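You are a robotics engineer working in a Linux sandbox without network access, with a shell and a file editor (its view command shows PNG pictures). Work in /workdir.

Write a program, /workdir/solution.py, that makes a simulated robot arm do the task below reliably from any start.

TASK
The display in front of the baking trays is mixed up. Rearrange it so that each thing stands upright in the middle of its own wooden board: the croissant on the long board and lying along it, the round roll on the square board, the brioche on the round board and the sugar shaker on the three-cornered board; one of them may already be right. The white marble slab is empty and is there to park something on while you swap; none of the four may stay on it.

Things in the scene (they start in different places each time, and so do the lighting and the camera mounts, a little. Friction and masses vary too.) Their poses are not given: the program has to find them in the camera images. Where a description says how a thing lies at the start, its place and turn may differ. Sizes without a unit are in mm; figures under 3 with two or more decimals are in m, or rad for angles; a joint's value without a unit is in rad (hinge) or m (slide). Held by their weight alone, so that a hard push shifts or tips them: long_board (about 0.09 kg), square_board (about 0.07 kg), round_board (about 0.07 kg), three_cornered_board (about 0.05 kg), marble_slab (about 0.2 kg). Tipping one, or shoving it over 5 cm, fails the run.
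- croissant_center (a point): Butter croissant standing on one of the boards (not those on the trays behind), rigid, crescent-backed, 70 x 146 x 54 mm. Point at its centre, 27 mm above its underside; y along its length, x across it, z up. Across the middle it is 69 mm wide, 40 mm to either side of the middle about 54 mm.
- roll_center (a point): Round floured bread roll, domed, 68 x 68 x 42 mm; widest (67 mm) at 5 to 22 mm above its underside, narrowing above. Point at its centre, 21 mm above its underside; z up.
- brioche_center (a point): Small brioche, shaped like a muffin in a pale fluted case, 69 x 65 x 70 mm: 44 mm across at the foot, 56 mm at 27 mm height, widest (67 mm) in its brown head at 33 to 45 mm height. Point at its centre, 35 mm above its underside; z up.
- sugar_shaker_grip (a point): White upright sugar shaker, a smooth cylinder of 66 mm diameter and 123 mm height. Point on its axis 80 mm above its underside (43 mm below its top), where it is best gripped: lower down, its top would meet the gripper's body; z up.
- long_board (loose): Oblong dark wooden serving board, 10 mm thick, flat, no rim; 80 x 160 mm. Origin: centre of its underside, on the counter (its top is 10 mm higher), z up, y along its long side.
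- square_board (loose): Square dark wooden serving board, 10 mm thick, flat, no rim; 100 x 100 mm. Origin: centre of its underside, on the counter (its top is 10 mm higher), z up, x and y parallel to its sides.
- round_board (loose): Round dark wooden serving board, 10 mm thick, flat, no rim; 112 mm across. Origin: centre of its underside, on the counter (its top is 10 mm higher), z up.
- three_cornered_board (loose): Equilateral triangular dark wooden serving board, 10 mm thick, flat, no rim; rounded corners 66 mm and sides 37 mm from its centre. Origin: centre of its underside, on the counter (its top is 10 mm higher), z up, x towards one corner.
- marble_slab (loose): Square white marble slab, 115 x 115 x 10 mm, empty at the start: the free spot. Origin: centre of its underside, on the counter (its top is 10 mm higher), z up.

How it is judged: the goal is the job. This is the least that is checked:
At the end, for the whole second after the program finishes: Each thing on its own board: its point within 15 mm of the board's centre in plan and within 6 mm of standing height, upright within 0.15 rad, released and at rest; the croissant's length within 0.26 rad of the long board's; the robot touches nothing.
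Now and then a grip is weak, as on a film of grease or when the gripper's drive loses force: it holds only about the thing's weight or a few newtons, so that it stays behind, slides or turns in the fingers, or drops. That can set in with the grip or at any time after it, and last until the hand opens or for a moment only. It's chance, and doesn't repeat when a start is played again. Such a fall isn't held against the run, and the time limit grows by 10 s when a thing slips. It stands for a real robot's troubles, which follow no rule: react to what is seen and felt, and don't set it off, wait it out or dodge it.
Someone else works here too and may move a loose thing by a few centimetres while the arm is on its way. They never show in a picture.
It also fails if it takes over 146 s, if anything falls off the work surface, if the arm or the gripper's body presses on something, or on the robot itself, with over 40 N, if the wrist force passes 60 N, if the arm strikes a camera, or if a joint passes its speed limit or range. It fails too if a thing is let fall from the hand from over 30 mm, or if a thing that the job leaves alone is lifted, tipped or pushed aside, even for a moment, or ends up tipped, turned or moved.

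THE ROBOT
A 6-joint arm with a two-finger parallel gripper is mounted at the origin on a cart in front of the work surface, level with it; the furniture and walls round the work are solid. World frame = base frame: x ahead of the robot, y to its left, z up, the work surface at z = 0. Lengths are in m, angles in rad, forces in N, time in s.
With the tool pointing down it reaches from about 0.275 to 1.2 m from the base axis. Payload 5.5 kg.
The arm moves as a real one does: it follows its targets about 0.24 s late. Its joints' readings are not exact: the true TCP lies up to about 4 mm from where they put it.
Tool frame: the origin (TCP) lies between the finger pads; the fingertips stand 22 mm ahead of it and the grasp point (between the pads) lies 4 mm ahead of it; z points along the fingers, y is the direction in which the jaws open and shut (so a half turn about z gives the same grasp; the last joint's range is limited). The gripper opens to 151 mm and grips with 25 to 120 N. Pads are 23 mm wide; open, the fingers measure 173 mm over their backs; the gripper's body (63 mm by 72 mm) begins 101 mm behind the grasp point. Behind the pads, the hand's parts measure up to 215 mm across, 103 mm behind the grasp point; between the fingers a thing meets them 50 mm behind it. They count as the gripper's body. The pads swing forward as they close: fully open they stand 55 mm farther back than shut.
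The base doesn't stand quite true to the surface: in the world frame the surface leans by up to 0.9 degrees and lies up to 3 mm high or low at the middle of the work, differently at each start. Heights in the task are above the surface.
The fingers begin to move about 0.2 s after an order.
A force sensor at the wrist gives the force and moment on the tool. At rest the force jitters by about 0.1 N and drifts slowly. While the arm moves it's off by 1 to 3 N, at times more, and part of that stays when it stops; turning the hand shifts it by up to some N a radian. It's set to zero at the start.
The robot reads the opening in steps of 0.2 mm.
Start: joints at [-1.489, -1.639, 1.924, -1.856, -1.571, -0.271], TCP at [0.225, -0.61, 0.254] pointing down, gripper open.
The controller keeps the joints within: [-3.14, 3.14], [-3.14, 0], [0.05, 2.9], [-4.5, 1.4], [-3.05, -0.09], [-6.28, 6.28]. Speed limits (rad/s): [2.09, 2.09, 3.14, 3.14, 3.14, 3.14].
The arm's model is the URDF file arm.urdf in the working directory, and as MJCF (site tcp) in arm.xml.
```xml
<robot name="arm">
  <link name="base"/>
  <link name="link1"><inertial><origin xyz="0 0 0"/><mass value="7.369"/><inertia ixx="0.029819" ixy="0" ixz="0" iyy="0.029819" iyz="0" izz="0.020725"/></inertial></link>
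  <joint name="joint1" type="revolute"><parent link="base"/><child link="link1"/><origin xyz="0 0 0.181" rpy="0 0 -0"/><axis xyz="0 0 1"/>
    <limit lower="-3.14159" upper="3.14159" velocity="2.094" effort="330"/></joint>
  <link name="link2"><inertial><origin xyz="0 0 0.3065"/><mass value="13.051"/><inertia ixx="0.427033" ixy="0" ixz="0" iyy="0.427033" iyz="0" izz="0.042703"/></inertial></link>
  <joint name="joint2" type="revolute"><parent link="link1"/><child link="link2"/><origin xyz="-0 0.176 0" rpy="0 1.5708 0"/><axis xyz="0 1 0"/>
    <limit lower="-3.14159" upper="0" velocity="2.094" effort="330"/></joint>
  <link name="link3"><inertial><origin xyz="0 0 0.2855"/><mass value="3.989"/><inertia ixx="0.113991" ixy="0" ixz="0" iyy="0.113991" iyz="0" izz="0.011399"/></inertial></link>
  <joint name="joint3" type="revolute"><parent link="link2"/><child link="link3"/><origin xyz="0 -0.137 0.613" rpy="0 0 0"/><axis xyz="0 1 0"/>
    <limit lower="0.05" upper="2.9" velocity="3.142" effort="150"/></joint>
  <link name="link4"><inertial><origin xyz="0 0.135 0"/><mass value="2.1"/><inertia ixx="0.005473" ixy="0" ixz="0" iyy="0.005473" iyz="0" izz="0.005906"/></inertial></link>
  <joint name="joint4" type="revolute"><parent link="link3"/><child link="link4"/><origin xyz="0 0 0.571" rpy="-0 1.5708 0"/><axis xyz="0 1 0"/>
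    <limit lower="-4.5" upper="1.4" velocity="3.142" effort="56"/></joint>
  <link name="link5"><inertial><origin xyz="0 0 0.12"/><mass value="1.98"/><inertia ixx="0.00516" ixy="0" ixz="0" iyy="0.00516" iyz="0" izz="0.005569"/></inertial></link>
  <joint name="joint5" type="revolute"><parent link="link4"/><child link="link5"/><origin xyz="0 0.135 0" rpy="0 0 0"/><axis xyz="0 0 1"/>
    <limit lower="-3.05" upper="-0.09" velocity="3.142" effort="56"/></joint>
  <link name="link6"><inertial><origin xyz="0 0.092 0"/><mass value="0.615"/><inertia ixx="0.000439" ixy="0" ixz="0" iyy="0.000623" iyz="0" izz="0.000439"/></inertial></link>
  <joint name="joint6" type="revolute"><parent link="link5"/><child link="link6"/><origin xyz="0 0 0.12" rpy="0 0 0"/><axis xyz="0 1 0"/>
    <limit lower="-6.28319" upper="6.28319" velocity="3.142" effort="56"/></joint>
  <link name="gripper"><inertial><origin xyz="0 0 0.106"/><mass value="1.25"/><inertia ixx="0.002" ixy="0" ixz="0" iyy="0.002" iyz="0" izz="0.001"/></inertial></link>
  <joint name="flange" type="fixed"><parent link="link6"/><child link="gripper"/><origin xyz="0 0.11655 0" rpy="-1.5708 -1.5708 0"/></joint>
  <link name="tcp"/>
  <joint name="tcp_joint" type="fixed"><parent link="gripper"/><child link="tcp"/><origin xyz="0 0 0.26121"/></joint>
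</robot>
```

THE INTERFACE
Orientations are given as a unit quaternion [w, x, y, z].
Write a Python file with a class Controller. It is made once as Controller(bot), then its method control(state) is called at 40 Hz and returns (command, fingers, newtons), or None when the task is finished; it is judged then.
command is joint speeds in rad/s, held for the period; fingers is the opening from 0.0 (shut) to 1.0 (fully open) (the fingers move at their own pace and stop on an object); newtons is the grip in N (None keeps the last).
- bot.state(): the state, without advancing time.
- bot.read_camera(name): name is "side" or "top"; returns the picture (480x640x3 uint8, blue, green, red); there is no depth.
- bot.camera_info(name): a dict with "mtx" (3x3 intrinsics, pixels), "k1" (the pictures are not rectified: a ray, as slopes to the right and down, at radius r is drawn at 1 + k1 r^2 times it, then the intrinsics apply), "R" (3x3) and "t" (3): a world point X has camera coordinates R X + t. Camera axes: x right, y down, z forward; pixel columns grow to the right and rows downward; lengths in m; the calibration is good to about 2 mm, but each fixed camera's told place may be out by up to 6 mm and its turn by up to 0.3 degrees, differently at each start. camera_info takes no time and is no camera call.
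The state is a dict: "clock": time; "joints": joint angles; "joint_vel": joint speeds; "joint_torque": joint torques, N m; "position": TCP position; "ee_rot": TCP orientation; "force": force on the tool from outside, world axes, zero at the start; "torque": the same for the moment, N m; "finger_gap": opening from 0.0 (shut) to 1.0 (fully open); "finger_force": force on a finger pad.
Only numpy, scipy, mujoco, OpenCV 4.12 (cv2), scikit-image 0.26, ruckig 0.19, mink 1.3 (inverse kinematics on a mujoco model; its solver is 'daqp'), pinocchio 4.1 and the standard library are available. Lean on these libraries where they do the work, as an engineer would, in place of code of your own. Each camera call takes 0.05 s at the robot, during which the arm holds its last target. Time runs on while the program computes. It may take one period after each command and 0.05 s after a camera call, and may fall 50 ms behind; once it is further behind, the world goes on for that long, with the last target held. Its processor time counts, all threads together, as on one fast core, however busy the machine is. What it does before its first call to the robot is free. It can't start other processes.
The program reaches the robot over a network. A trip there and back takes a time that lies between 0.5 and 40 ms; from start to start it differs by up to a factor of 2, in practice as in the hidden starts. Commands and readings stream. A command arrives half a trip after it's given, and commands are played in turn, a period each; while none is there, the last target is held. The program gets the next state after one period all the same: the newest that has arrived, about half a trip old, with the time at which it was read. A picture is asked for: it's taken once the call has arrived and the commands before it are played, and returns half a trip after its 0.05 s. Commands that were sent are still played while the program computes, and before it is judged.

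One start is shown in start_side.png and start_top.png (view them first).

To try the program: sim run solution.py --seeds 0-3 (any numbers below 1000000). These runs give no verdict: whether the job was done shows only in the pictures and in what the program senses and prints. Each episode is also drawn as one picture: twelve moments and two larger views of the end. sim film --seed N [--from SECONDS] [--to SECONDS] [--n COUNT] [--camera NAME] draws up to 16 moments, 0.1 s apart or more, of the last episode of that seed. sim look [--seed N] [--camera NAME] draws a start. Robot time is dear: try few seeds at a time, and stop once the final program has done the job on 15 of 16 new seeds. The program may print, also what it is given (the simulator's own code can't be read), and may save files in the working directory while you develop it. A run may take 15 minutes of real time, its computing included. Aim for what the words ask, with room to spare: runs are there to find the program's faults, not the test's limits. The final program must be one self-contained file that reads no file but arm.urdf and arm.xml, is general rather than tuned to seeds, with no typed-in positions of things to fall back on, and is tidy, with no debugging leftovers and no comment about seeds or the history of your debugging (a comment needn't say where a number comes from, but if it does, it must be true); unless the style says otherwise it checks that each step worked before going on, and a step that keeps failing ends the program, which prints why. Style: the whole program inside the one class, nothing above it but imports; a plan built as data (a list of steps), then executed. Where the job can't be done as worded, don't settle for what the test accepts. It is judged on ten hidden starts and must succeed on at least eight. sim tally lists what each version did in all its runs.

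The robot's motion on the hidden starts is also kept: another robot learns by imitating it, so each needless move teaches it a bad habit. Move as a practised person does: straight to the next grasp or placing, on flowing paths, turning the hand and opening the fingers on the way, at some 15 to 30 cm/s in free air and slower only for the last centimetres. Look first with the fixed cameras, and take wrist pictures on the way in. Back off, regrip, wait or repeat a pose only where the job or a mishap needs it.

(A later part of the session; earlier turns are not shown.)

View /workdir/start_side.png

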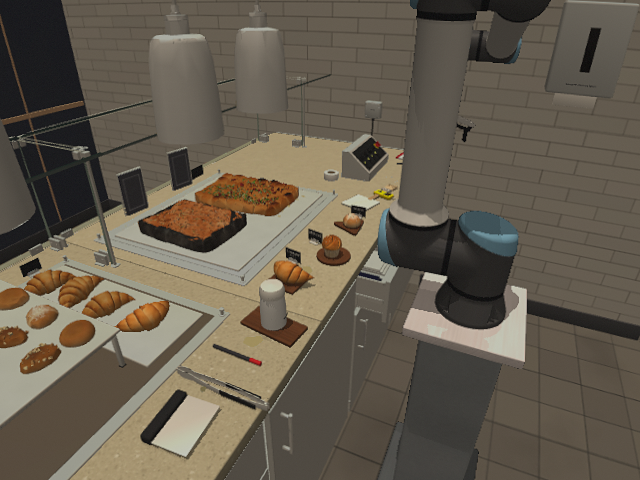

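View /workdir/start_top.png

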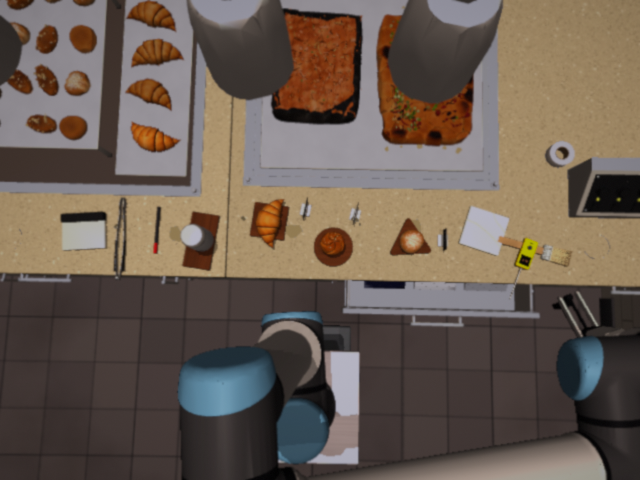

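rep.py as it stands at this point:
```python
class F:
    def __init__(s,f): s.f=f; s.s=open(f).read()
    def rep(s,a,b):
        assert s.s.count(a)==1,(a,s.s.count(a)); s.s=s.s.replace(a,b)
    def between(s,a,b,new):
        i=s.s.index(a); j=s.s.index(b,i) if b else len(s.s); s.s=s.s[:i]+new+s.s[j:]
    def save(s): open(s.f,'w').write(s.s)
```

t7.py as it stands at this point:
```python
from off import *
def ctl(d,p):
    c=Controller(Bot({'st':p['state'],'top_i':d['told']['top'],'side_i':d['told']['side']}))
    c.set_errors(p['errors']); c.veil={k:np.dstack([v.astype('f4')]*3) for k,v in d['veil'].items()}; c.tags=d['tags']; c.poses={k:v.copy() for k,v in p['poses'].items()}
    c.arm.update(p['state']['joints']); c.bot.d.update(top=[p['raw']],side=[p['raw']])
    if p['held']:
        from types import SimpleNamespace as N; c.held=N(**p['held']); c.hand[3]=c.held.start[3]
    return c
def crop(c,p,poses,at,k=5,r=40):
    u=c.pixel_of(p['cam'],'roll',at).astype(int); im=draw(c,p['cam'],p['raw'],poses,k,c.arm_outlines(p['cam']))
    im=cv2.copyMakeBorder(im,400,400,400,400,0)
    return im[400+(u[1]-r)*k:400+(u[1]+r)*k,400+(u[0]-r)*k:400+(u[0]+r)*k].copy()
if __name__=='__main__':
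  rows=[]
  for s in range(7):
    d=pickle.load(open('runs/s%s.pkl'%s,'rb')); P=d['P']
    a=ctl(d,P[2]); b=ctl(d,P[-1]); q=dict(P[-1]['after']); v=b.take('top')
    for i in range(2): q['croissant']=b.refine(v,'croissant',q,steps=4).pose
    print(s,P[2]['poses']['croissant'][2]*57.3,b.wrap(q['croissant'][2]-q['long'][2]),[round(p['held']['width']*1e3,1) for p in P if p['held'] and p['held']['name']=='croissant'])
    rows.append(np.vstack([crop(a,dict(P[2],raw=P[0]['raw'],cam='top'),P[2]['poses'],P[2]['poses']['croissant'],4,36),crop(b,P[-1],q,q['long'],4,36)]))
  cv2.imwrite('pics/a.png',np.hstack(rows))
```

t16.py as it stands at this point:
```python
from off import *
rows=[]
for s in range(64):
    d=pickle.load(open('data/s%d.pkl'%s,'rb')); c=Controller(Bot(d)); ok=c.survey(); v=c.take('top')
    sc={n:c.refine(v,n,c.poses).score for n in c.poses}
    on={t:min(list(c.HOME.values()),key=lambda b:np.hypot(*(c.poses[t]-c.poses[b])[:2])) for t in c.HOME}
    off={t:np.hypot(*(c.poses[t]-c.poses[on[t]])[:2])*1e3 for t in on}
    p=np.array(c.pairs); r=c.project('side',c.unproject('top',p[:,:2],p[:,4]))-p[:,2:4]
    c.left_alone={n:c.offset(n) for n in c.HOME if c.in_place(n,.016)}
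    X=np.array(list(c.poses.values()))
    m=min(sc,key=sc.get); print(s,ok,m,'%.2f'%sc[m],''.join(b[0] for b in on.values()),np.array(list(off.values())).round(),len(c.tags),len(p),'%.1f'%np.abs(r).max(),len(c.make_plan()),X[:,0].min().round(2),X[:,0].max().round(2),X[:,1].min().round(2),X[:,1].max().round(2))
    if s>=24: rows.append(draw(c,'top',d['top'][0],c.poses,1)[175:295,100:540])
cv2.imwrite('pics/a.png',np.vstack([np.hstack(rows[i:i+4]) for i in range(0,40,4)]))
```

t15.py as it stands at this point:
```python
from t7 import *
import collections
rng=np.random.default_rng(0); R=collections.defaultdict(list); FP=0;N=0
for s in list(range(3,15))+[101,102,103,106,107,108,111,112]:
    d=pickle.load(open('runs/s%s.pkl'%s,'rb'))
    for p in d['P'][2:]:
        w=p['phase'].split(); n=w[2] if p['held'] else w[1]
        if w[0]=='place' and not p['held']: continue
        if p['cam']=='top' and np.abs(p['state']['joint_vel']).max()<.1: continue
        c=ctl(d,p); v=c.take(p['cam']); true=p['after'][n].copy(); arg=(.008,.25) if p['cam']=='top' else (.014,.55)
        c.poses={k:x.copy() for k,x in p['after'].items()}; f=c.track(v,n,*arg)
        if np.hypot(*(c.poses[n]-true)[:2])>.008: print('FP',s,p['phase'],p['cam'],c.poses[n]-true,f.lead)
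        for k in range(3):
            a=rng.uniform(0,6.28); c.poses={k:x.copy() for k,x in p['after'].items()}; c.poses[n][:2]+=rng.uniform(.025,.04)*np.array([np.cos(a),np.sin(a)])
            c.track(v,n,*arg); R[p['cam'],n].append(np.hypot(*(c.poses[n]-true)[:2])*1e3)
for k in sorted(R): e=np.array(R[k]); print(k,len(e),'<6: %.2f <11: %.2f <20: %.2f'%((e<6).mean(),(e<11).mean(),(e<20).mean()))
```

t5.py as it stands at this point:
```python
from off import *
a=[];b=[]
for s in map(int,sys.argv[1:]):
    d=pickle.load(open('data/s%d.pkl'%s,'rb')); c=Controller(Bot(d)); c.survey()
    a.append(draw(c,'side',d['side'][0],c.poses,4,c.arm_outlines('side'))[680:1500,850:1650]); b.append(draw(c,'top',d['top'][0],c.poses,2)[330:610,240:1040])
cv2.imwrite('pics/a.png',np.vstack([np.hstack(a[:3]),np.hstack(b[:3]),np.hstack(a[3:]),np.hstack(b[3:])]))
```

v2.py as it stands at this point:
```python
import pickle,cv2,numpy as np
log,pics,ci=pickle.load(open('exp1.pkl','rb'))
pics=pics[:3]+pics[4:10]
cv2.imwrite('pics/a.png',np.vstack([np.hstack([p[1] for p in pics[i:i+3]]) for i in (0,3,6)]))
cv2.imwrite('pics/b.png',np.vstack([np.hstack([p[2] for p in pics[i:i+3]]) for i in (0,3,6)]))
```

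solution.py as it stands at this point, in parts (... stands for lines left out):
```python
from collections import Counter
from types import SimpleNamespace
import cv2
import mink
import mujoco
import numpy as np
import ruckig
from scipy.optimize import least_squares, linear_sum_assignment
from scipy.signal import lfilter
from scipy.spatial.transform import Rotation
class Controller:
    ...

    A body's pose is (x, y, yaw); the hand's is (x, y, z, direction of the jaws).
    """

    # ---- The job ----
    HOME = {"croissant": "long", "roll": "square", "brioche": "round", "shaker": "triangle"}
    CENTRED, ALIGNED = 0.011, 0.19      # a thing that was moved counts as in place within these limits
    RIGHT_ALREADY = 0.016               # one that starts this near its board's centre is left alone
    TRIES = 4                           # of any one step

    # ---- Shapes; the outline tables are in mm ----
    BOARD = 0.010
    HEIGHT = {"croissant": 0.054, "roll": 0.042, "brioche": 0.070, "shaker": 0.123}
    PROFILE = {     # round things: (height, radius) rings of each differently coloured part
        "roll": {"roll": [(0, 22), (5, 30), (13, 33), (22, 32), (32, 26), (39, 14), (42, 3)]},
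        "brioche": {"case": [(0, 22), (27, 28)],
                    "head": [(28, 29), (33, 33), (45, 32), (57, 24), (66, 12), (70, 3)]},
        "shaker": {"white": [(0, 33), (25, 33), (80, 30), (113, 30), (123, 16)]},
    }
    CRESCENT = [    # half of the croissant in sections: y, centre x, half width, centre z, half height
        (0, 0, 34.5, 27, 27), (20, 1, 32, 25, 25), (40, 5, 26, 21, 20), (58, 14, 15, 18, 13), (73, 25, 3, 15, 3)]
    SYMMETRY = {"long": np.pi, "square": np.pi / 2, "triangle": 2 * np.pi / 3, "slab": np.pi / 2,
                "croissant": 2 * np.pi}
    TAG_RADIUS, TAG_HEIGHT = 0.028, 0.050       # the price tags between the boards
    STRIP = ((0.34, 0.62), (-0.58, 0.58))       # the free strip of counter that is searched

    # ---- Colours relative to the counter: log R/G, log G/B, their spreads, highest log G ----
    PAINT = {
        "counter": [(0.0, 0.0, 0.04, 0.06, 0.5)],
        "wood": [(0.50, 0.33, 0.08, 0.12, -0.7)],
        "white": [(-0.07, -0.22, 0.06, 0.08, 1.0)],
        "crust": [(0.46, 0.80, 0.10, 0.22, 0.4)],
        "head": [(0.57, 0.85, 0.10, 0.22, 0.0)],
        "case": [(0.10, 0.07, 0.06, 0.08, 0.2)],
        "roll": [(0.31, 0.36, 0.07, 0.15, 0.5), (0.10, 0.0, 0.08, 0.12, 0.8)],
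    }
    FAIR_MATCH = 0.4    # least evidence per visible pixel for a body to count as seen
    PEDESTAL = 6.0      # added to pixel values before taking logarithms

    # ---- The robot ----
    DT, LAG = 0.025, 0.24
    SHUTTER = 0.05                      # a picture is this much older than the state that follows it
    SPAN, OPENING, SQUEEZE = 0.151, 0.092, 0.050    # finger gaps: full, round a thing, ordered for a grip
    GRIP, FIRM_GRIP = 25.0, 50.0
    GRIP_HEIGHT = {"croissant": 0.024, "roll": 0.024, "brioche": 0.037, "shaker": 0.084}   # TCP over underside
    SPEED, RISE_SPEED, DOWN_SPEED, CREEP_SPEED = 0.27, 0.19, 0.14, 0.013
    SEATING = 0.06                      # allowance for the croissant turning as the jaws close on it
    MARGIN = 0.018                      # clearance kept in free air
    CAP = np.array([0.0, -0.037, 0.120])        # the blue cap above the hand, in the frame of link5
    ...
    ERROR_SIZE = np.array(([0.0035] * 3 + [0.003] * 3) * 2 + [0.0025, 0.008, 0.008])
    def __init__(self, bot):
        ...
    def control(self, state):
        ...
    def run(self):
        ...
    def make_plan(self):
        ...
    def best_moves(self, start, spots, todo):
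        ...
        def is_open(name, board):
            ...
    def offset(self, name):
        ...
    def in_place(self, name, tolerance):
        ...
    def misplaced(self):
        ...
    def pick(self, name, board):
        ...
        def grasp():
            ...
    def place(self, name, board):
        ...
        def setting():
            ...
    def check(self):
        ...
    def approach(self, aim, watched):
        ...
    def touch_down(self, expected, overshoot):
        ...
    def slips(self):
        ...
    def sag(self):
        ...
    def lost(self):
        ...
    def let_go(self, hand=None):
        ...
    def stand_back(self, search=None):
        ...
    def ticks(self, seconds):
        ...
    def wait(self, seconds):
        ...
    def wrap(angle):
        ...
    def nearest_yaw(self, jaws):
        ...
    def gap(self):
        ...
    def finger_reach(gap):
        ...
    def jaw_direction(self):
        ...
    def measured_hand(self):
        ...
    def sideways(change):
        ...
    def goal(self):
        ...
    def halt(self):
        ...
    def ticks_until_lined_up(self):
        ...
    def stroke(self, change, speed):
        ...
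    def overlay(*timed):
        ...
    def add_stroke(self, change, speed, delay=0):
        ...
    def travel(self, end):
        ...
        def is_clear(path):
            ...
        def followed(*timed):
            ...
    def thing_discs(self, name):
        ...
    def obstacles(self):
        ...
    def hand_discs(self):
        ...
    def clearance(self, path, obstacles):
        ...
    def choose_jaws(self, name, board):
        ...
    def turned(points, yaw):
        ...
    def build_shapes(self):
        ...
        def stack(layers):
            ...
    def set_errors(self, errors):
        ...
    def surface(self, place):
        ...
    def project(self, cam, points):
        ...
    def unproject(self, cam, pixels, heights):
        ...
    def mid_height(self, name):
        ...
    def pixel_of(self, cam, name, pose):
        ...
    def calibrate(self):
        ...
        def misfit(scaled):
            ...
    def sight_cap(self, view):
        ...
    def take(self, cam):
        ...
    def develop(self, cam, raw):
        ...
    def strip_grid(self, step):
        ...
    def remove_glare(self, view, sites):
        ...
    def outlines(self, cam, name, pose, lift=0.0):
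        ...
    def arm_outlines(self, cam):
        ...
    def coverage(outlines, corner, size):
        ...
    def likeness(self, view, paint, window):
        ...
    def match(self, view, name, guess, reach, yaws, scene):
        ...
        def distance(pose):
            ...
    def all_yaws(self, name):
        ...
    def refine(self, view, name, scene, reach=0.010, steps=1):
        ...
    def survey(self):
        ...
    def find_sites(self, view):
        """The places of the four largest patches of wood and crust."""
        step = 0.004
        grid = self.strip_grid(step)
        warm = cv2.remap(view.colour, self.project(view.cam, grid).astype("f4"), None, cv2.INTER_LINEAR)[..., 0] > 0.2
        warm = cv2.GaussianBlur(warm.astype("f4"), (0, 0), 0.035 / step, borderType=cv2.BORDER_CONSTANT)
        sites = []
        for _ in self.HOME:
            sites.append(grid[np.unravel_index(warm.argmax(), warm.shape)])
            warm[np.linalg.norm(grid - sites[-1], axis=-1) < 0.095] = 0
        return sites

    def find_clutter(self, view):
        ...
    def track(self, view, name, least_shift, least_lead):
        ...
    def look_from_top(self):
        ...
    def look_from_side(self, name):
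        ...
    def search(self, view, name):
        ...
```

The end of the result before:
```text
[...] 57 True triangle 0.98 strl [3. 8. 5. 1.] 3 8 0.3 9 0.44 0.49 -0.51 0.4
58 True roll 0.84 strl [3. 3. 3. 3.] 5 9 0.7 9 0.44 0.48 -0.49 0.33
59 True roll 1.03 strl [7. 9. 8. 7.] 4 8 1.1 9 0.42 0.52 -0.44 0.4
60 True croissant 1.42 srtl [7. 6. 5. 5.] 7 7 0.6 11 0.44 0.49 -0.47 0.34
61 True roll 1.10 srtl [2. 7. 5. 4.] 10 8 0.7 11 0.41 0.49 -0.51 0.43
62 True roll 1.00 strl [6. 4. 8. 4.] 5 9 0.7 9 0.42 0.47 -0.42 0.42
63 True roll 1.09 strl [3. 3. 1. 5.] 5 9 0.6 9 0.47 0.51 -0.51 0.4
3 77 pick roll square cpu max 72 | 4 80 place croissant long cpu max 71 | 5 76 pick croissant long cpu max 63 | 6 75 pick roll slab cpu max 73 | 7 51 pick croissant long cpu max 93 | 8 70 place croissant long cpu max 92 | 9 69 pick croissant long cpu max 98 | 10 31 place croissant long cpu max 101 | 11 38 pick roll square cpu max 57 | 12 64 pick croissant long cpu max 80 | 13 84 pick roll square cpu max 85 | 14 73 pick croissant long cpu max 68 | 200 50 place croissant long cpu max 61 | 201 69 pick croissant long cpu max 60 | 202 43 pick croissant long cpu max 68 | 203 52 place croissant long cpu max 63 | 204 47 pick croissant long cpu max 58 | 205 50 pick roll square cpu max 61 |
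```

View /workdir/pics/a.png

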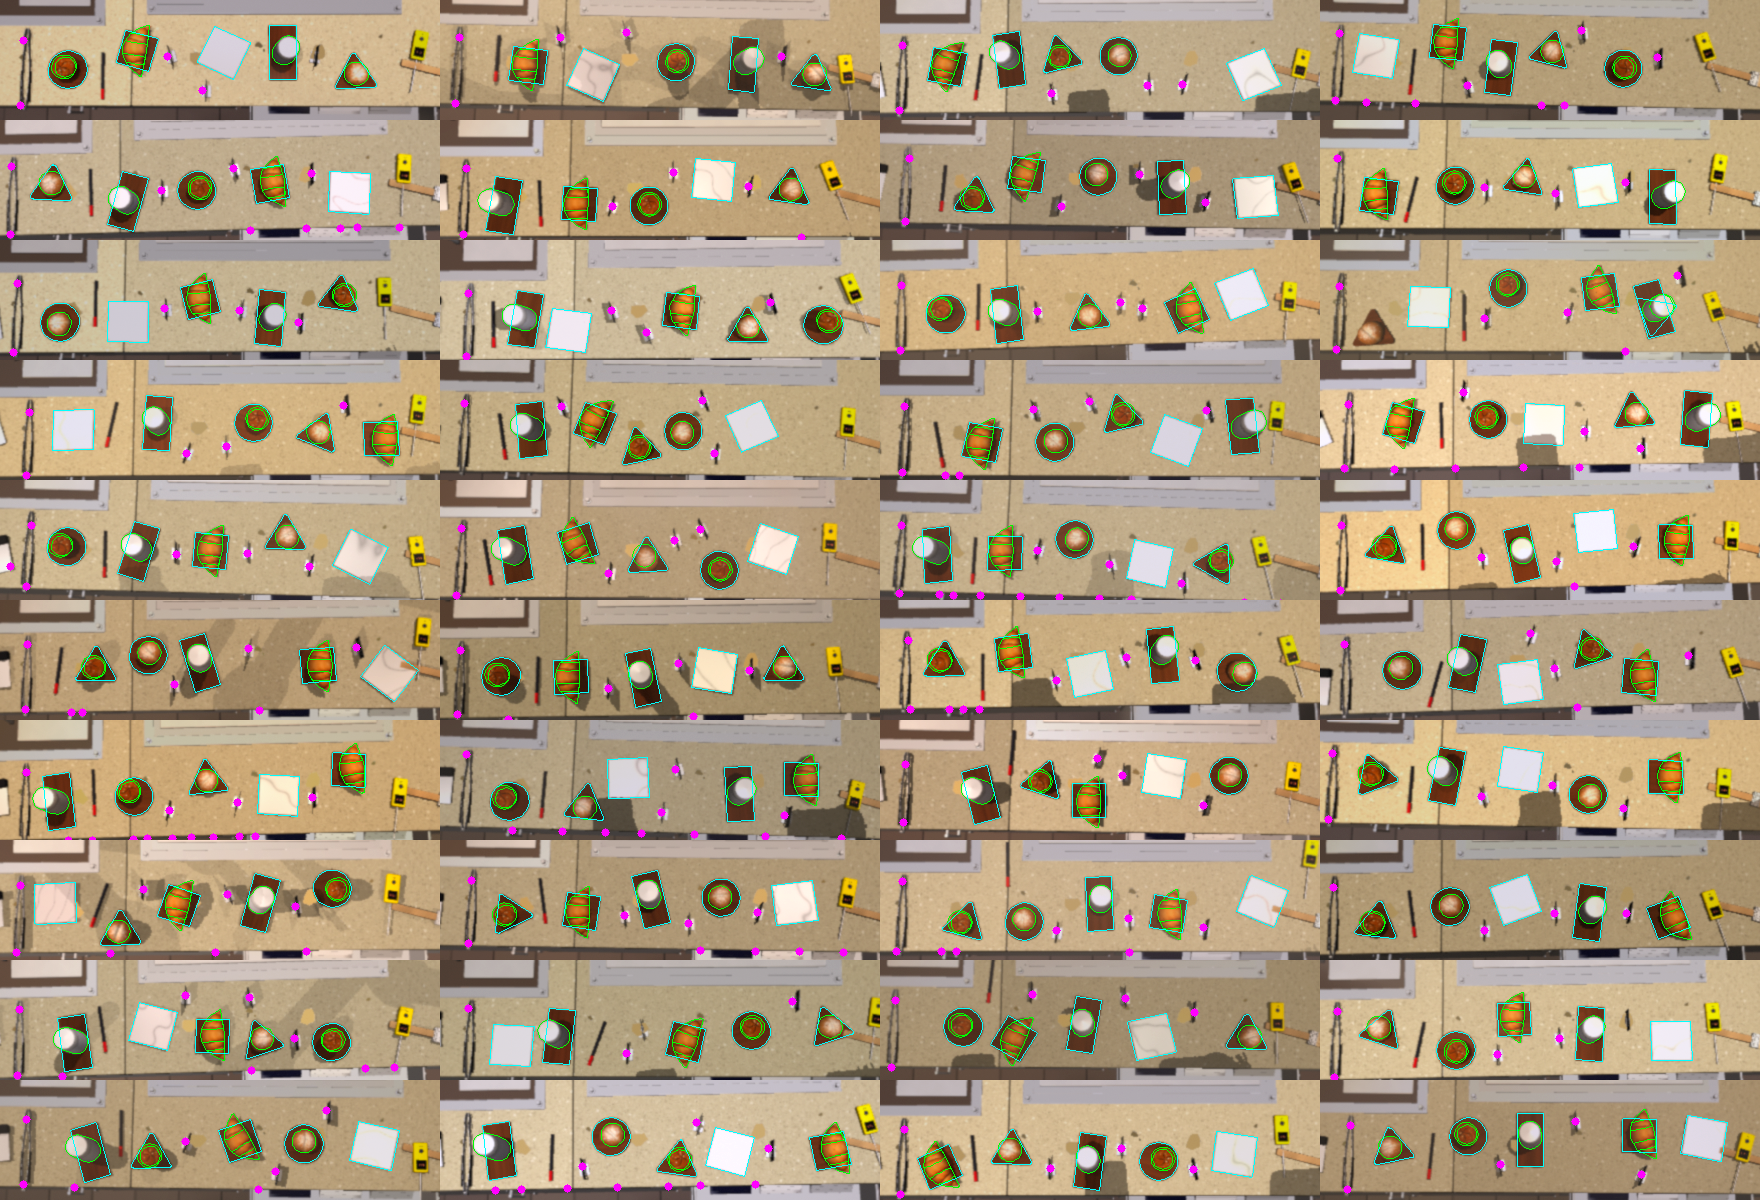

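```bash
cd /workdir; python3 - <<'E'
from rep import F
f=F('solution.py')
f.between('''        warm = cv2.remap(view.colour''','''        sites = []''','''        colour = cv2.remap(view.colour, self.project(view.cam, grid).astype("f4"), None, cv2.INTER_LINEAR)
        warm, pale = (colour[..., 0] > 0.2).astype("u1"), colour[..., 1] < -0.08

        def closed(width):
            disc = cv2.getStructuringElement(cv2.MORPH_ELLIPSE, (2 * round(width / step / 2) + 1,) * 2)
            return cv2.morphologyEx(warm, cv2.MORPH_CLOSE, disc, borderValue=0) > 0

        # The roll's floury top and the shaker leave holes, which are filled first.
        filled = (closed(0.045) | (closed(0.110) & pale)).astype("f4")
        warm = cv2.GaussianBlur(filled, (0, 0), 0.030 / step, borderType=cv2.BORDER_CONSTANT)
''')
f.rep("axis=-1) < 0.095] = 0","axis=-1) < 0.100] = 0")
f.rep("RIGHT_ALREADY = 0.016 ","RIGHT_ALREADY = 0.018 ")
f.save()
E
cat > t18.py <<'E'
from t7 import *
o=[]
for s in range(64):
    d=pickle.load(open('data/s%d.pkl'%s,'rb')); c=Controller(Bot(d)); S=c.find_sites(c.take('top')); ok=c.survey()
    B=np.array([c.poses[b][:2] for b in c.HOME.values()]); o.append(max(np.linalg.norm(np.array(S)[:,:2]-b,axis=1).min() for b in B)*1e3*(1 if ok else -1))
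print(np.round(o))
ims=[]
for s in(46,41,28,35,48):
    d=pickle.load(open('data/s%d.pkl'%s,'rb')); c=Controller(Bot(d)); c.survey(); n='brioche' if s==48 else 'roll'; v=c.take('top'); p=dict(cam='top',raw=v.raw)
    f=np.clip(np.dstack([-v.colour[...,1]*500,v.colour[...,1]*200,v.colour[...,0]*300]),0,200).astype('u1')
    ims.append(np.vstack([crop(c,p,c.poses,c.poses[n],6,30),crop(c,dict(p,raw=f),c.poses,c.poses[n],6,30)]))
cv2.imwrite('pics/a.png',np.hstack(ims))
E
python3 t18.py
```

View /workdir/pics/a.png

```text
[14. 19. 10.  7.  9. 21.  3. 11. 10. 13.  6.  9. 13. 26.  8.  9. 17. 14. 10. 21.  8. 31. 10. 20. 17. 22.  9. 12.  5. 12. 17. 12.  6.  7.  6.  7. 11. 23. 14. 19. 25. 27. 18.  6.  6.  6. 10.
 11. 18.  7. 16. 13.  7.  6.  7. 10. 18. 13.  9.  6. 15. 11.  7.  9.]
```

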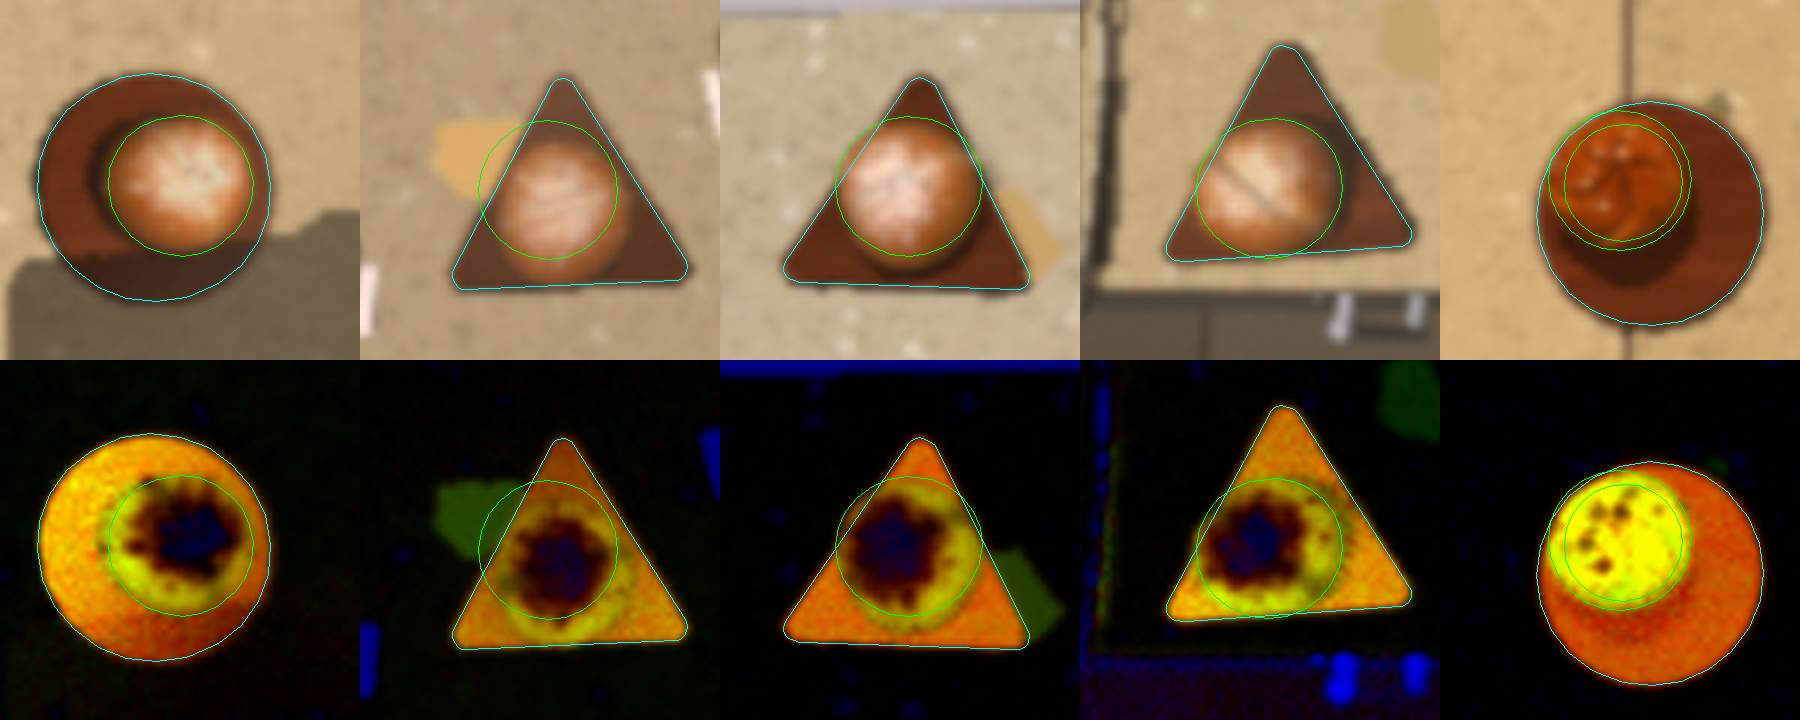

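```bash
cd /workdir; cat > t19.py <<'E'
from t7 import *
S=[];px=[]
for s in range(64):
    d=pickle.load(open('data/s%d.pkl'%s,'rb')); c=Controller(Bot(d)); c.survey(); v=c.take('top'); S.append((c,v,c.take('side')))
    m=cv2.fillConvexPoly(np.zeros((480,640),'u1'),np.rint(c.outlines('top','roll',c.poses['roll'])[0][1]).astype('i4'),1); px.append(v.colour[cv2.erode(m,np.ones((3,3)))>0])
px=np.vstack(px)
for a in np.arange(-.1,.55,.07):
    m=abs(px[:,0]-a)<.035; print('%.2f'%a,m.sum(),px[m,1].mean().round(2),px[m,1].std().round(2),np.percentile(px[m,2],[10,50,90]))
def edge(c,v):
    # reference: the circle with the strongest inward brightening
    g=cv2.GaussianBlur(v.colour[...,2].copy(),(0,0),.6); u=c.pixel_of('top','roll',c.poses['roll']); e=c.outlines('top','roll',c.poses['roll'])[0][1]-u
    return u
W=Controller.PAINT['wood']
for name,roll,wood in(('old',Controller.PAINT['roll'],W),
   ('line',[(0.02,-.08,.05,.06,.8),(.16,.05,.06,.06,.6),(.29,.26,.05,.09,.3),(.4,.47,.05,.13,0)],W),
   ('line+w',[(0.02,-.08,.05,.06,.8),(.16,.05,.06,.06,.6),(.29,.26,.05,.09,.3),(.4,.47,.05,.13,0)],W+[(.38,.18,.07,.09,-.6)]),
   ('line+w2',[(0.02,-.08,.05,.06,.8),(.16,.05,.06,.06,.6),(.29,.26,.05,.09,.3),(.41,.47,.06,.13,0)],[(.53,.33,.07,.11,-.9),(.38,.18,.07,.09,-.7)])):
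    Controller.PAINT.update(roll=roll,wood=wood); O=[];sc=[];D=[]
    for c,v,sv in S:
        q=dict(c.poses)
        for i in range(2): f=c.refine(v,'roll',q); q['roll']=f.pose
        b=min(c.HOME.values(),key=lambda b:np.hypot(*(q['roll']-q[b])[:2])); o=(q['roll']-q[b])[:2]*1e3; O.append(np.r_[o,o[1]*np.sign(q[b][1])]); sc.append(f.score)
        g=c.refine(sv,'roll',q,.04)
        if g.seen>.6: D.append(np.hypot(*(g.pose-q['roll'])[:2])*1e3)
    O=np.array(O); r=np.hypot(O[:,0],O[:,1]); print(name,O.mean(0),O.std(0),np.sort(r)[-6:],np.argsort(r)[-6:],'score',np.sort(sc)[[0,5,32]],'side',np.percentile(D,[50,90,100]))
E
python3 t19.py
```

```text
-0.10 312 -0.1 0.03 [0.09 0.13 0.17]
-0.03 1040 -0.07 0.03 [0.04 0.11 0.2 ]
0.04 3002 -0.06 0.02 [0.01 0.12 0.2 ]
0.11 3317 -0.01 0.04 [-0.1   0.02  0.13]
0.18 3222 0.07 0.05 [-0.26 -0.13 -0.02]
0.25 3185 0.17 0.06 [-0.56 -0.28 -0.16]
0.32 3273 0.29 0.06 [-0.81 -0.44 -0.3 ]
0.39 4026 0.44 0.07 [-0.95 -0.61 -0.44]
0.46 1722 0.57 0.07 [-0.98 -0.74 -0.57]
0.53 136 0.71 0.16 [-1.26 -0.91 -0.75]
old [ 0.68 -0.44 -0.91] [4.13 4.02 3.94] [ 8.2   8.25  8.71  9.52 10.7  12.35] [37 42 19 59 28 41] score [0.84 0.96 1.12] side [ 3.58 10.31 24.07]
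line [ 0.27 -0.3  -0.98] [3.48 3.44 3.31] [7.58 7.64 7.67 7.87 7.9  8.78] [37 59 57 19 42 28] score [1.14 1.24 1.37] side [ 3.35  8.27 23.05]
line+w [ 0.22 -0.33 -0.93] [3.4  3.22 3.1 ] [7.09 7.1  7.19 7.33 7.4  8.38] [ 5 11 19 57 37 28] score [1.04 1.23 1.36] side [2.33 5.64 9.33]
line+w2 [ 0.28 -0.3  -0.85] [3.35 3.16 3.06] [6.89 6.94 7.   7.26 7.59 8.31] [57 19  5 37 11 28] score [1.15 1.49 1.63] side [2.51 6.46 9.13]
```

```bash
cd /workdir; python3 - <<'E'
from rep import F
f=F('solution.py')
f.rep('[(0.50, 0.33, 0.08, 0.12, -0.7)]','[(0.53, 0.33, 0.07, 0.11, -0.85), (0.38, 0.18, 0.07, 0.09, -0.65)]')
f.rep('[(0.31, 0.36, 0.07, 0.15, 0.5), (0.10, 0.0, 0.08, 0.12, 0.8)]','[(0.02, -0.07, 0.05, 0.06, 0.8), (0.16, 0.05, 0.06, 0.06, 0.6), (0.29, 0.26, 0.05, 0.09, 0.3),\n                 (0.41, 0.47, 0.06, 0.13, 0.0)]')
f.save()
E
python3 t16.py | awk '{print}' | sort -k4 -n | head -12; python3 t16.py | grep -c True; python3 t18.py; python3 t15.py; sed -n 480,800p solution.py
```

```text
46 True round 0.73 srtl [6. 5. 4. 6.] 8 8 0.5 11 0.44 0.51 -0.42 0.42
43 True slab 0.85 srtl [8. 4. 4. 5.] 6 8 0.6 11 0.44 0.52 -0.43 0.4
8 True slab 1.02 strl [ 3.  6. 11.  2.] 8 8 1.4 9 0.42 0.5 -0.45 0.41
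34 True slab 1.04 strl [ 2.  3. 12.  1.] 5 8 1.0 9 0.43 0.48 -0.45 0.4
20 True roll 1.15 strl [3. 6. 7. 4.] 4 7 0.4 9 0.44 0.48 -0.42 0.29
38 True brioche 1.24 srtl [3. 2. 3. 4.] 7 8 0.6 11 0.44 0.52 -0.43 0.31
58 True brioche 1.26 strl [3. 4. 3. 4.] 5 9 0.9 9 0.44 0.48 -0.49 0.33
30 True brioche 1.27 srtl [7. 6. 4. 2.] 5 8 0.7 11 0.42 0.5 -0.48 0.33
24 True croissant 1.29 strl [1. 4. 4. 4.] 4 9 1.6 9 0.44 0.51 -0.41 0.41
15 True brioche 1.30 strl [ 4.  3. 10.  4.] 7 8 1.1 9 0.43 0.48 -0.51 0.37
19 True brioche 1.31 strl [ 5.  8. 10.  2.] 8 5 0.4 9 0.46 0.51 -0.41 0.42
35 True brioche 1.31 strl [7. 5. 5. 4.] 5 8 0.4 9 0.4 0.53 -0.37 0.43
64
[14. 19. 10.  7.  9. 21.  3. 11. 10. 13.  6.  9. 13. 26.  8.  8. 17. 15. 10. 20.  8. 31. 10. 21. 17. 22.  9. 12.  4. 13. 17. 12.  7.  7.  6.  7. 10. 23. 15. 18. 25. 28. 18.  6.  6.  6. 10.
 11. 18.  7. 16. 13.  8.  6.  8. 10. 18. 13.  9.  6. 14. 12.  7.  9.]
FP 3 pick roll slab top [-0.   -0.01  0.  ] 0.0
('side', 'brioche') 39 <6: 0.92 <11: 1.00 <20: 1.00
('side', 'croissant') 87 <6: 0.86 <11: 0.97 <20: 0.97
('side', 'long') 60 <6: 0.83 <11: 0.92 <20: 0.92
('side', 'roll') 87 <6: 0.80 <11: 0.91 <20: 0.93
('side', 'round') 33 <6: 0.91 <11: 1.00 <20: 1.00
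('side', 'shaker') 69 <6: 0.81 <11: 0.86 <20: 0.87
('side', 'slab') 57 <6: 0.77 <11: 0.81 <20: 0.81
('side', 'square') 60 <6: 0.85 <11: 0.88 <20: 0.88
('side', 'triangle') 69 <6: 0.91 <11: 0.96 <20: 0.96
('top', 'brioche') 30 <6: 0.80 <11: 1.00 <20: 1.00
('top', 'croissant') 63 <6: 0.90 <11: 1.00 <20: 1.00
('top', 'long') 39 <6: 1.00 <11: 1.00 <20: 1.00
('top', 'roll') 66 <6: 0.82 <11: 1.00 <20: 1.00
('top', 'round') 6 <6: 1.00 <11: 1.00 <20: 1.00
('top', 'shaker') 39 <6: 1.00 <11: 1.00 <20: 1.00
('top', 'slab') 27 <6: 1.00 <11: 1.00 <20: 1.00
('top', 'square') 21 <6: 1.00 <11: 1.00 <20: 1.00
('top', 'triangle') 33 <6: 1.00 <11: 1.00 <20: 1.00
        tips = -self.finger_reach(gap)
        rows = [(side * (gap / 2 + out), y, radius, tips + up) for side in (-1, 1) for y in (-0.006, 0.006)
                for out, radius, up in ((0.006, 0.007, 0.0), (0.018, 0.014, 0.032))]
        rows.append((0, 0, 0.036, 0.046))
        if self.held:
            discs = self.thing_discs(self.held.name)
            rows += [(*xy, radius, -self.held.height)
                     for xy, radius in zip(self.turned(discs[:, :2], self.held.turn), discs[:, 2])]
        return np.array(rows)

    def clearance(self, path, obstacles):
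        """The hand's distance from each obstacle (columns) at each pose (rows), sideways or upwards."""
        discs = self.hand_discs()
        spots = (path[:, [0]] + 1j * path[:, [1]]) + np.exp(1j * path[:, [3]]) * (discs[:, 0] + 1j * discs[:, 1])
        beside = (np.abs(spots[..., None] - (obstacles[:, 0] + 1j * obstacles[:, 1]))
                  - discs[:, [2]] - obstacles[:, 2])
        above = (path[:, [2]] + discs[:, 3])[..., None] - obstacles[:, 3]
        return np.maximum(beside, above).min(axis=1)

    def choose_jaws(self, name, board):
        """The direction of the jaws that leaves room both at the thing and at its board, with little turning."""
        turns = np.linspace(-np.pi / 2, np.pi / 2, 25)
        obstacles = self.obstacles()
        obstacles = obstacles[np.linalg.norm(obstacles[:, :2] - self.poses[name][:2], axis=1) > 0.01]
        room = np.full(len(turns), 0.035)
        for pose in (self.poses[name], self.poses[board]):
            z = self.surface(pose) + self.BOARD + self.GRIP_HEIGHT[name]
            hands = np.c_[np.tile([*pose[:2], z], (len(turns), 1)), self.goal()[3] + turns]
            room = np.minimum(room, self.clearance(hands, obstacles).min(axis=1))
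        return self.goal()[3] + turns[np.argmax(room - 0.005 * np.abs(turns))]

    # ------------------------------------------------------------------ geometry and calibration

    @staticmethod
    def turned(points, yaw):
        """Points (rows of x, y or x, y, z) turned about the vertical."""
        c, s, n = np.cos(yaw), np.sin(yaw), points.shape[1]
        return points @ np.array([[c, s, 0], [-s, c, 0], [0, 0, 1]])[:n, :n]

    def build_shapes(self):
        """Each body as (paint, points) pairs of convex parts, with z = 0 at the top of the boards."""
        angles = np.linspace(0, 2 * np.pi, 24, endpoint=False)
        circle = np.c_[np.cos(angles), np.sin(angles)]
        box = np.array([(1, 1), (-1, 1), (-1, -1), (1, -1)])

        def stack(layers):
            return np.vstack([np.c_[points, np.full(len(points), z)] for z, points in layers]) / 1000

        shapes = {name: [(paint, stack((z, radius * circle) for z, radius in rings))
                         for paint, rings in parts.items()] for name, parts in self.PROFILE.items()}
        sections = [np.c_[x + w * circle[:, 0], np.full(len(circle), side * y), z + h * circle[:, 1]] / 1000
                    for side, rows in ((-1, self.CRESCENT[:0:-1]), (1, self.CRESCENT)) for y, x, w, z, h in rows]
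        shapes["tag"] = [("white", stack([(-10, box * (30, 12)), (38, box * (30, 8))]))]
        shapes["croissant"] = [("crust", np.vstack(sections[i:j])) for i, j in ((0, 4), (2, 7), (5, 9))]
        # Blur eats into the dark boards, so they are drawn 2 mm smaller all round than they are.
        plates = {"long": box * (38, 78), "square": box * 48, "round": circle * 54, "slab": box * 57.5,
                  "triangle": np.vstack([58 * corner + 6 * circle for corner in circle[::8]])}
        for name, edge in plates.items():
            shapes[name] = [("white" if name == "slab" else "wood", stack([(-10, edge), (0, edge)]))]
        return shapes

    def set_errors(self, errors):
        """Applies an estimate of the cameras' and the surface's errors."""
        self.errors, self.cameras = errors, {}
        for (cam, told), error in zip(self.told.items(), errors[:12].reshape(2, 6)):
            self.cameras[cam] = SimpleNamespace(
                eye=error[:3] - told["R"].T @ told["t"], R=told["R"] @ cv2.Rodrigues(error[3:])[0],
                focal=np.diag(told["mtx"])[:2], centre=told["mtx"][:2, 2], k1=told["k1"])

    def surface(self, place):
        """The counter's height at (x, y, ...)."""
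        height, slope_x, slope_y = self.errors[12:]
        return height + slope_x * (place[0] - np.mean(self.STRIP[0])) + slope_y * place[1]

    def project(self, cam, points):
        camera = self.cameras[cam]
        local = (points - camera.eye) @ camera.R.T
        slopes = local[..., :2] / local[..., 2:]
        return slopes * (1 + camera.k1 * (slopes ** 2).sum(-1, keepdims=True)) * camera.focal + camera.centre

    def unproject(self, cam, pixels, heights):
        """The points seen at those pixels that lie at those heights above the counter."""
        camera = self.cameras[cam]
        slopes = drawn = (np.atleast_2d(pixels) - camera.centre) / camera.focal
        for _ in range(3):
            slopes = drawn / (1 + camera.k1 * (slopes ** 2).sum(-1, keepdims=True))
        rays = np.c_[slopes, np.ones(len(slopes))] @ camera.R
        along = (self.surface(camera.eye) + heights - camera.eye[2]) / (rays @ np.r_[-self.errors[13:], 1])
        return camera.eye + rays * along[:, None]

    def mid_height(self, name):
        return self.BOARD + self.shapes[name][-1][1][:, 2].mean()

    def pixel_of(self, cam, name, pose):
        return self.project(cam, np.r_[pose[:2], self.surface(pose) + self.mid_height(name)])

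    def calibrate(self):
        """Fits the errors to bodies seen by both cameras, sightings of the wrist's cap and heights felt."""
        pairs, caps, touches = np.array(self.pairs), np.array(self.caps), np.array(self.touches)

        def misfit(scaled):
            self.set_errors(scaled * self.ERROR_SIZE)
            rows = [scaled]
            if len(pairs):
                points = self.unproject("top", pairs[:, :2], pairs[:, 4])
                rows.append((self.project("side", points) - pairs[:, 2:4]) / 0.6)
            if len(caps):
                rows.append((self.project("top", caps[:, :3]) - caps[:, 3:5]) / caps[:, 5:])
            if len(touches):
                rows.append(np.diff(touches[..., 2].T - self.surface(touches.T), axis=0) / 0.0015)
            return np.concatenate([row.ravel() for row in rows])

        pixels = {name: self.pixel_of("top", name, pose) for name, pose in self.poses.items()}
        fit = least_squares(misfit, self.errors / self.ERROR_SIZE, loss="huber", f_scale=2.0, max_nfev=4)
        self.set_errors(fit.x * self.ERROR_SIZE)
        for name, pixel in pixels.items():
            self.poses[name][:2] = self.unproject("top", pixel, self.mid_height(name))[0, :2]

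    def sight_cap(self, view):
        """Notes where the top camera sees the blue cap on the wrist, whose place the joints give."""
        point = self.arm.get_transform_frame_to_world("link5", "body").apply(self.CAP)
        expected = self.project("top", point)
        corner = np.maximum(np.rint(expected).astype(int) - 50, 0)
        patch = view.raw[corner[1]:corner[1] + 100, corner[0]:corner[0] + 100].astype(float)
        blue = (patch[..., 0] - patch[..., 2] > 0.1 * patch[..., 0] + 12).astype("u1")
        _, _, stats, centres = cv2.connectedComponentsWithStats(blue)
        area = np.pi * (0.0435 * self.cameras["top"].focal[0] / (self.cameras["top"].eye[2] - point[2])) ** 2
        for size, centre in zip(stats[1:, cv2.CC_STAT_AREA], centres[1:] + corner):
            if 0.8 < size / area < 1.25 and np.linalg.norm(centre - expected) < 15:
                self.caps.append((*point, *centre, 1.0 + 2.0 * np.abs(self.state["joint_vel"][:3]).max()))
                self.calibrate()

    # ------------------------------------------------------------------ pictures

    def take(self, cam):
        raw = self.bot.read_camera(cam)
        self.state = self.bot.state()
        self.arm.update(self.state["joints"] - self.SHUTTER * self.state["joint_vel"])
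        return self.develop(cam, raw)

    def develop(self, cam, raw):
        """A picture's colours as log ratios, which shadows hardly change, relative to the counter's."""
        light = cv2.max(raw.astype("f4") - self.veil[cam], 0.0) + self.PEDESTAL
        colour = cv2.transform(cv2.log(light), np.array([[0, -1, 1], [-1, 1, 0], [0, 1, 0]], "f4"))
        cols, rows = np.rint(self.project(cam, self.strip_grid(0.015)[2:-2, 4:-4].reshape(-1, 3))).astype(int).T
        counter = np.median(colour[rows, cols], axis=0)
        return SimpleNamespace(cam=cam, raw=raw, light=light, colour=colour - counter, counter=counter,
                               arm=self.arm_outlines(cam))

    def strip_grid(self, step):
        (x0, x1), (y0, y1) = self.STRIP
        return np.mgrid[x0:x1:step, y0:y1:step, 0:1][..., 0].transpose(1, 2, 0)

    def remove_glare(self, view, sites):
        """Measures the grey veil of glare at each board, from how washed out the wood looks."""
        redness = np.exp(0.6 + view.counter[0])
        veil = (redness * view.light[..., 1] - view.light[..., 2]) / (redness - 1) - self.PEDESTAL
        rows, cols = np.mgrid[:veil.shape[0], :veil.shape[1]].astype("f4")
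        total = weights = 0.0
        for site in sites:
            edge = self.outlines(view.cam, "round", site)[0][1]
            wood = cv2.fillConvexPoly(np.zeros(veil.shape, "u1"), edge.astype("i4"), 1) > 0
            wood &= view.colour[..., 0] >= 0.4 * np.percentile(view.colour[wood, 0], 90)
            wood &= view.light[..., 2] <= np.percentile(view.light[wood, 2], 25)
            col, row = edge.mean(axis=0)
            weight = ((cols - col) ** 2 + (rows - row) ** 2 + 400) ** -2
            total, weights = total + weight * np.median(veil[wood]), weights + weight
        self.veil[view.cam] = np.dstack([total / weights] * 3).astype("f4")
        return self.develop(view.cam, view.raw)

    def outlines(self, cam, name, pose, lift=0.0):
        origin = np.r_[pose[:2], self.surface(pose) + self.BOARD + lift]
        return [(paint, cv2.convexHull(self.project(cam, self.turned(points, pose[2]) + origin).astype("f4"))[:, 0])
                for paint, points in self.shapes[name]]

    def arm_outlines(self, cam):
        """Convex outlines that cover the arm, the fingers and the load."""
        tips, half = self.finger_reach(self.gap()), self.gap() / 2
        rods = [("link2", (0, -0.12, 0), (0, 0.02, 0), 0.09), ("link2", (0, 0, 0), (0, 0, 0.613), 0.07),
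                ("link3", (0, 0, 0), (0, 0, 0.571), 0.06), ("link4", (0, -0.03, 0), (0, 0.135, 0), 0.062),
                ("link5", (0, 0, -0.03), (0, 0, 0.12), 0.062), ("link6", (0, -0.03, 0), (0, 0.11, 0), 0.06),
                ("gripper", (0, 0, 0), (0, 0, 0.17), 0.048)]
        for side in (-1, 1):
            knuckle = (0, side * (half + 0.014), 0.261 + tips - 0.055)
            rods += [("gripper", (0, side * 0.015, 0.17), knuckle, 0.024),
                     ("gripper", knuckle, (0, side * (half + 0.006), 0.261 + tips - 0.008), 0.015)]
        camera, angles = self.cameras[cam], np.linspace(0, 2 * np.pi, 12, endpoint=False)
        ring = np.c_[np.cos(angles), np.sin(angles)] @ camera.R[:2]
        outlines = []
        for link, first, last, radius in rods:
            body = self.arm.data.body(link)
            ends = np.array([first, last]) @ body.xmat.reshape(3, 3).T + body.xpos
            points = (ends[:, None] + radius * ring).reshape(-1, 3)
            outlines.append(cv2.convexHull(self.project(cam, points).astype("f4"))[:, 0])
        if self.held:
            hand = self.measured_hand()
            lift = hand[2] - self.held.height - self.surface(hand) - self.BOARD
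            pose = np.r_[hand[:2], hand[3] + self.held.turn]
            outlines += [edge for _, edge in self.outlines(cam, self.held.name, pose, lift)]
        return outlines

    @staticmethod
    def coverage(outlines, corner, size):
        """The share of each pixel of a window that convex outlines cover."""
        fine = np.zeros((3 * size[1], 3 * size[0]), "u1")
        for edge in outlines:
            cv2.fillConvexPoly(fine, np.rint(16 * (3 * (edge - corner) + 1)).astype("i4"), 255, cv2.LINE_8, 4)
        return cv2.resize(fine, tuple(size), interpolation=cv2.INTER_AREA).astype("f4") / 255

    def likeness(self, view, paint, window):
        """Each pixel's log likelihood of showing that paint; dark pixels are noisy and count less."""
        red, yellow, bright = cv2.split(view.colour[window])
        noise = view.light[window] ** -2
        density = 0.0
        for red0, yellow0, red_spread, yellow_spread, brightest in self.PAINT[paint]:
            red_var = red_spread ** 2 + noise[..., 1] + noise[..., 2]
            yellow_var = yellow_spread ** 2 + noise[..., 0] + noise[..., 1]
            misfit = ((red - red0) ** 2 / red_var + (yellow - yellow0) ** 2 / yellow_var
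                      + (np.maximum(bright - brightest, 0) / 0.2) ** 2)
            density = density + np.exp(-misfit / 2) / np.sqrt(red_var * yellow_var)
        return np.log(density / len(self.PAINT[paint]) + (3.0 if paint == "counter" else 1.0))

    def match(self, view, name, guess, reach, yaws, scene):
        """Finds the pose near `guess` at which a body best explains the picture, given the other bodies.

        Returns the pose, the evidence for it (in all, and per visible pixel), how much that exceeds
        the evidence for `guess`, and the share of the body that is in sight.
        """
        cam, eye = view.cam, self.cameras[view.cam].eye
        anchor = self.pixel_of(cam, name, guess)
        shapes = [self.outlines(cam, name, np.r_[guess[:2], yaw]) for yaw in yaws]
        points = np.vstack([edge for shape in shapes for _, edge in shape])
        low = np.floor(points.min(axis=0)).astype(int) - 1
        size = np.ceil(points.max(axis=0)).astype(int) + 2 - low
        slack = np.max([np.abs(self.pixel_of(cam, name, guess[:2] + np.multiply(reach, (1, side))) - anchor)
                        for side in (-1, 1)], axis=0).astype(int) + 2
        first, last = np.maximum(low - slack, 0), np.minimum(low + size + slack, view.raw.shape[1::-1])
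        window = np.s_[first[1]:last[1], first[0]:last[0]]

        def distance(pose):
            return np.linalg.norm(pose[:2] - eye[:2])

        behind, in_front = self.likeness(view, "counter", window), []
        for other in sorted(scene.keys() - {name}, key=lambda body: (body in self.HOME, -distance(scene[body]))):
            if np.linalg.norm(scene[other][:2] - guess[:2]) > np.max(reach) + (0.2 if cam == "top" else 0.45):
                continue
            parts = self.outlines(cam, other, scene[other])
            if other in self.HOME and (name not in self.HOME or distance(scene[other]) < distance(guess)):
                in_front += [edge for _, edge in parts]
                continue
            for paint in dict(parts):
                share = self.coverage([edge for p, edge in parts if p == paint], first, last - first)
                if share.any():
                    behind += share * (self.likeness(view, paint, window) - behind)
        for tag in self.tags:
            if cam == "side" and 0 < distance(guess) - distance(tag) < 0.25:
                in_front.append(self.outlines(cam, "tag", np.r_[tag, 0])[0][1])
        open_view, unhidden = (1 - cv2.dilate(self.coverage(edges, first, last - first), np.ones((3, 3)))
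                               for edges in (view.arm, in_front + view.arm))
        gains = {paint: (np.clip(self.likeness(view, paint, window) - behind, -2, 2) * unhidden).astype("f4")
                 for paint in dict(shapes[0])}

        scores, masks = [], []
        for shape in shapes:
            score = mask = 0.0
            for paint in reversed(gains):
                part = self.coverage([edge for p, edge in shape if p == paint], low, size) * (1 - mask)
                score, mask = score + cv2.matchTemplate(gains[paint], part, cv2.TM_CCORR), mask + part
            scores.append(score)
            masks.append(mask)
        rows, cols = np.indices(scores[0].shape)
        places = self.unproject(cam, anchor + first - low + np.c_[cols.ravel(), rows.ravel()], self.mid_height(name))
        beyond = np.abs((places[:, :2] - guess[:2]) / reach).max(axis=1).reshape(rows.shape) - 1
        scores = np.array(scores) - masks[0].sum() * np.maximum(beyond, 0)
        at_guess = np.clip(np.r_[len(yaws) // 2, (low - first)[::-1]], 0, np.array(scores.shape) - 1)
        scores[tuple(at_guess)] += 0.01
        best = np.array(np.unravel_index(scores.argmax(), scores.shape))
        peak = best.astype(float)
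        for axis, step in enumerate(np.eye(3, dtype=int)):
            if 0 < best[axis] < scores.shape[axis] - 1:
                before, top, after = (scores[tuple(best + k * step)] for k in (-1, 0, 1))
                peak[axis] += (before - after) / 2 / min(before - 2 * top + after, -1e-6)
        mask, spot = masks[best[0]], np.s_[best[1]:best[1] + size[1], best[2]:best[2] + size[0]]
        visible = max((mask * unhidden[spot]).sum(), 1.0)
        xy = self.unproject(cam, anchor + first - low + peak[:0:-1], self.mid_height(name))[0, :2]
        return SimpleNamespace(
            pose=np.r_[xy, np.interp(peak[0], np.arange(len(yaws)), yaws)], total=scores.max(),
            score=scores.max() / visible, lead=(scores.max() - scores[tuple(at_guess)]) / visible,
            seen=visible / mask.sum(), clear=(mask * open_view[spot]).sum() / mask.sum())

    def all_yaws(self, name):
        return np.arange(0, self.SYMMETRY.get(name, 0.1), 0.17)

    def refine(self, view, name, scene, reach=0.010, steps=1):
        turns = 0.08 * np.arange(-steps, steps + 1) if name in self.SYMMETRY else np.zeros(1)
        return self.match(view, name, scene[name], reach, scene[name][2] + turns, scene)

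    # ------------------------------------------------------------------ the scene

    def survey(self):
        """Finds every body in the first pictures and brings the two cameras into agreement."""
        top, side = self.take("top"), self.take("side")
        sites = self.find_sites(top)
        top, side = self.remove_glare(top, sites), self.remove_glare(side, sites)
        poses = self.poses
        for names in (list(self.HOME), list(self.HOME.values())):
            # Until the boards are known, a round one stands in for the wood under each thing.
            fits = [[self.match(top, name, site, 0.035, self.all_yaws(name), poses or {"round": site})
                     for site in sites] for name in names]
            for i, j in zip(*linear_sum_assignment([[-fit.total for fit in row] for row in fits])):
                poses[names[i]] = fits[i][j].pose
        middle, half = np.mean(self.STRIP, axis=1), np.diff(self.STRIP)[:, 0] / 2
        poses["slab"] = self.match(top, "slab", np.r_[middle, 0], half - 0.07, self.all_yaws("slab"), poses).pose
        fits = {}
        for name in 2 * list(poses):
            fits[name] = self.refine(top, name, poses, steps=2)
            poses[name] = fits[name].pose
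        self.find_clutter(top)

        for reach in (0.035, 0.012):
            self.pairs = []
```

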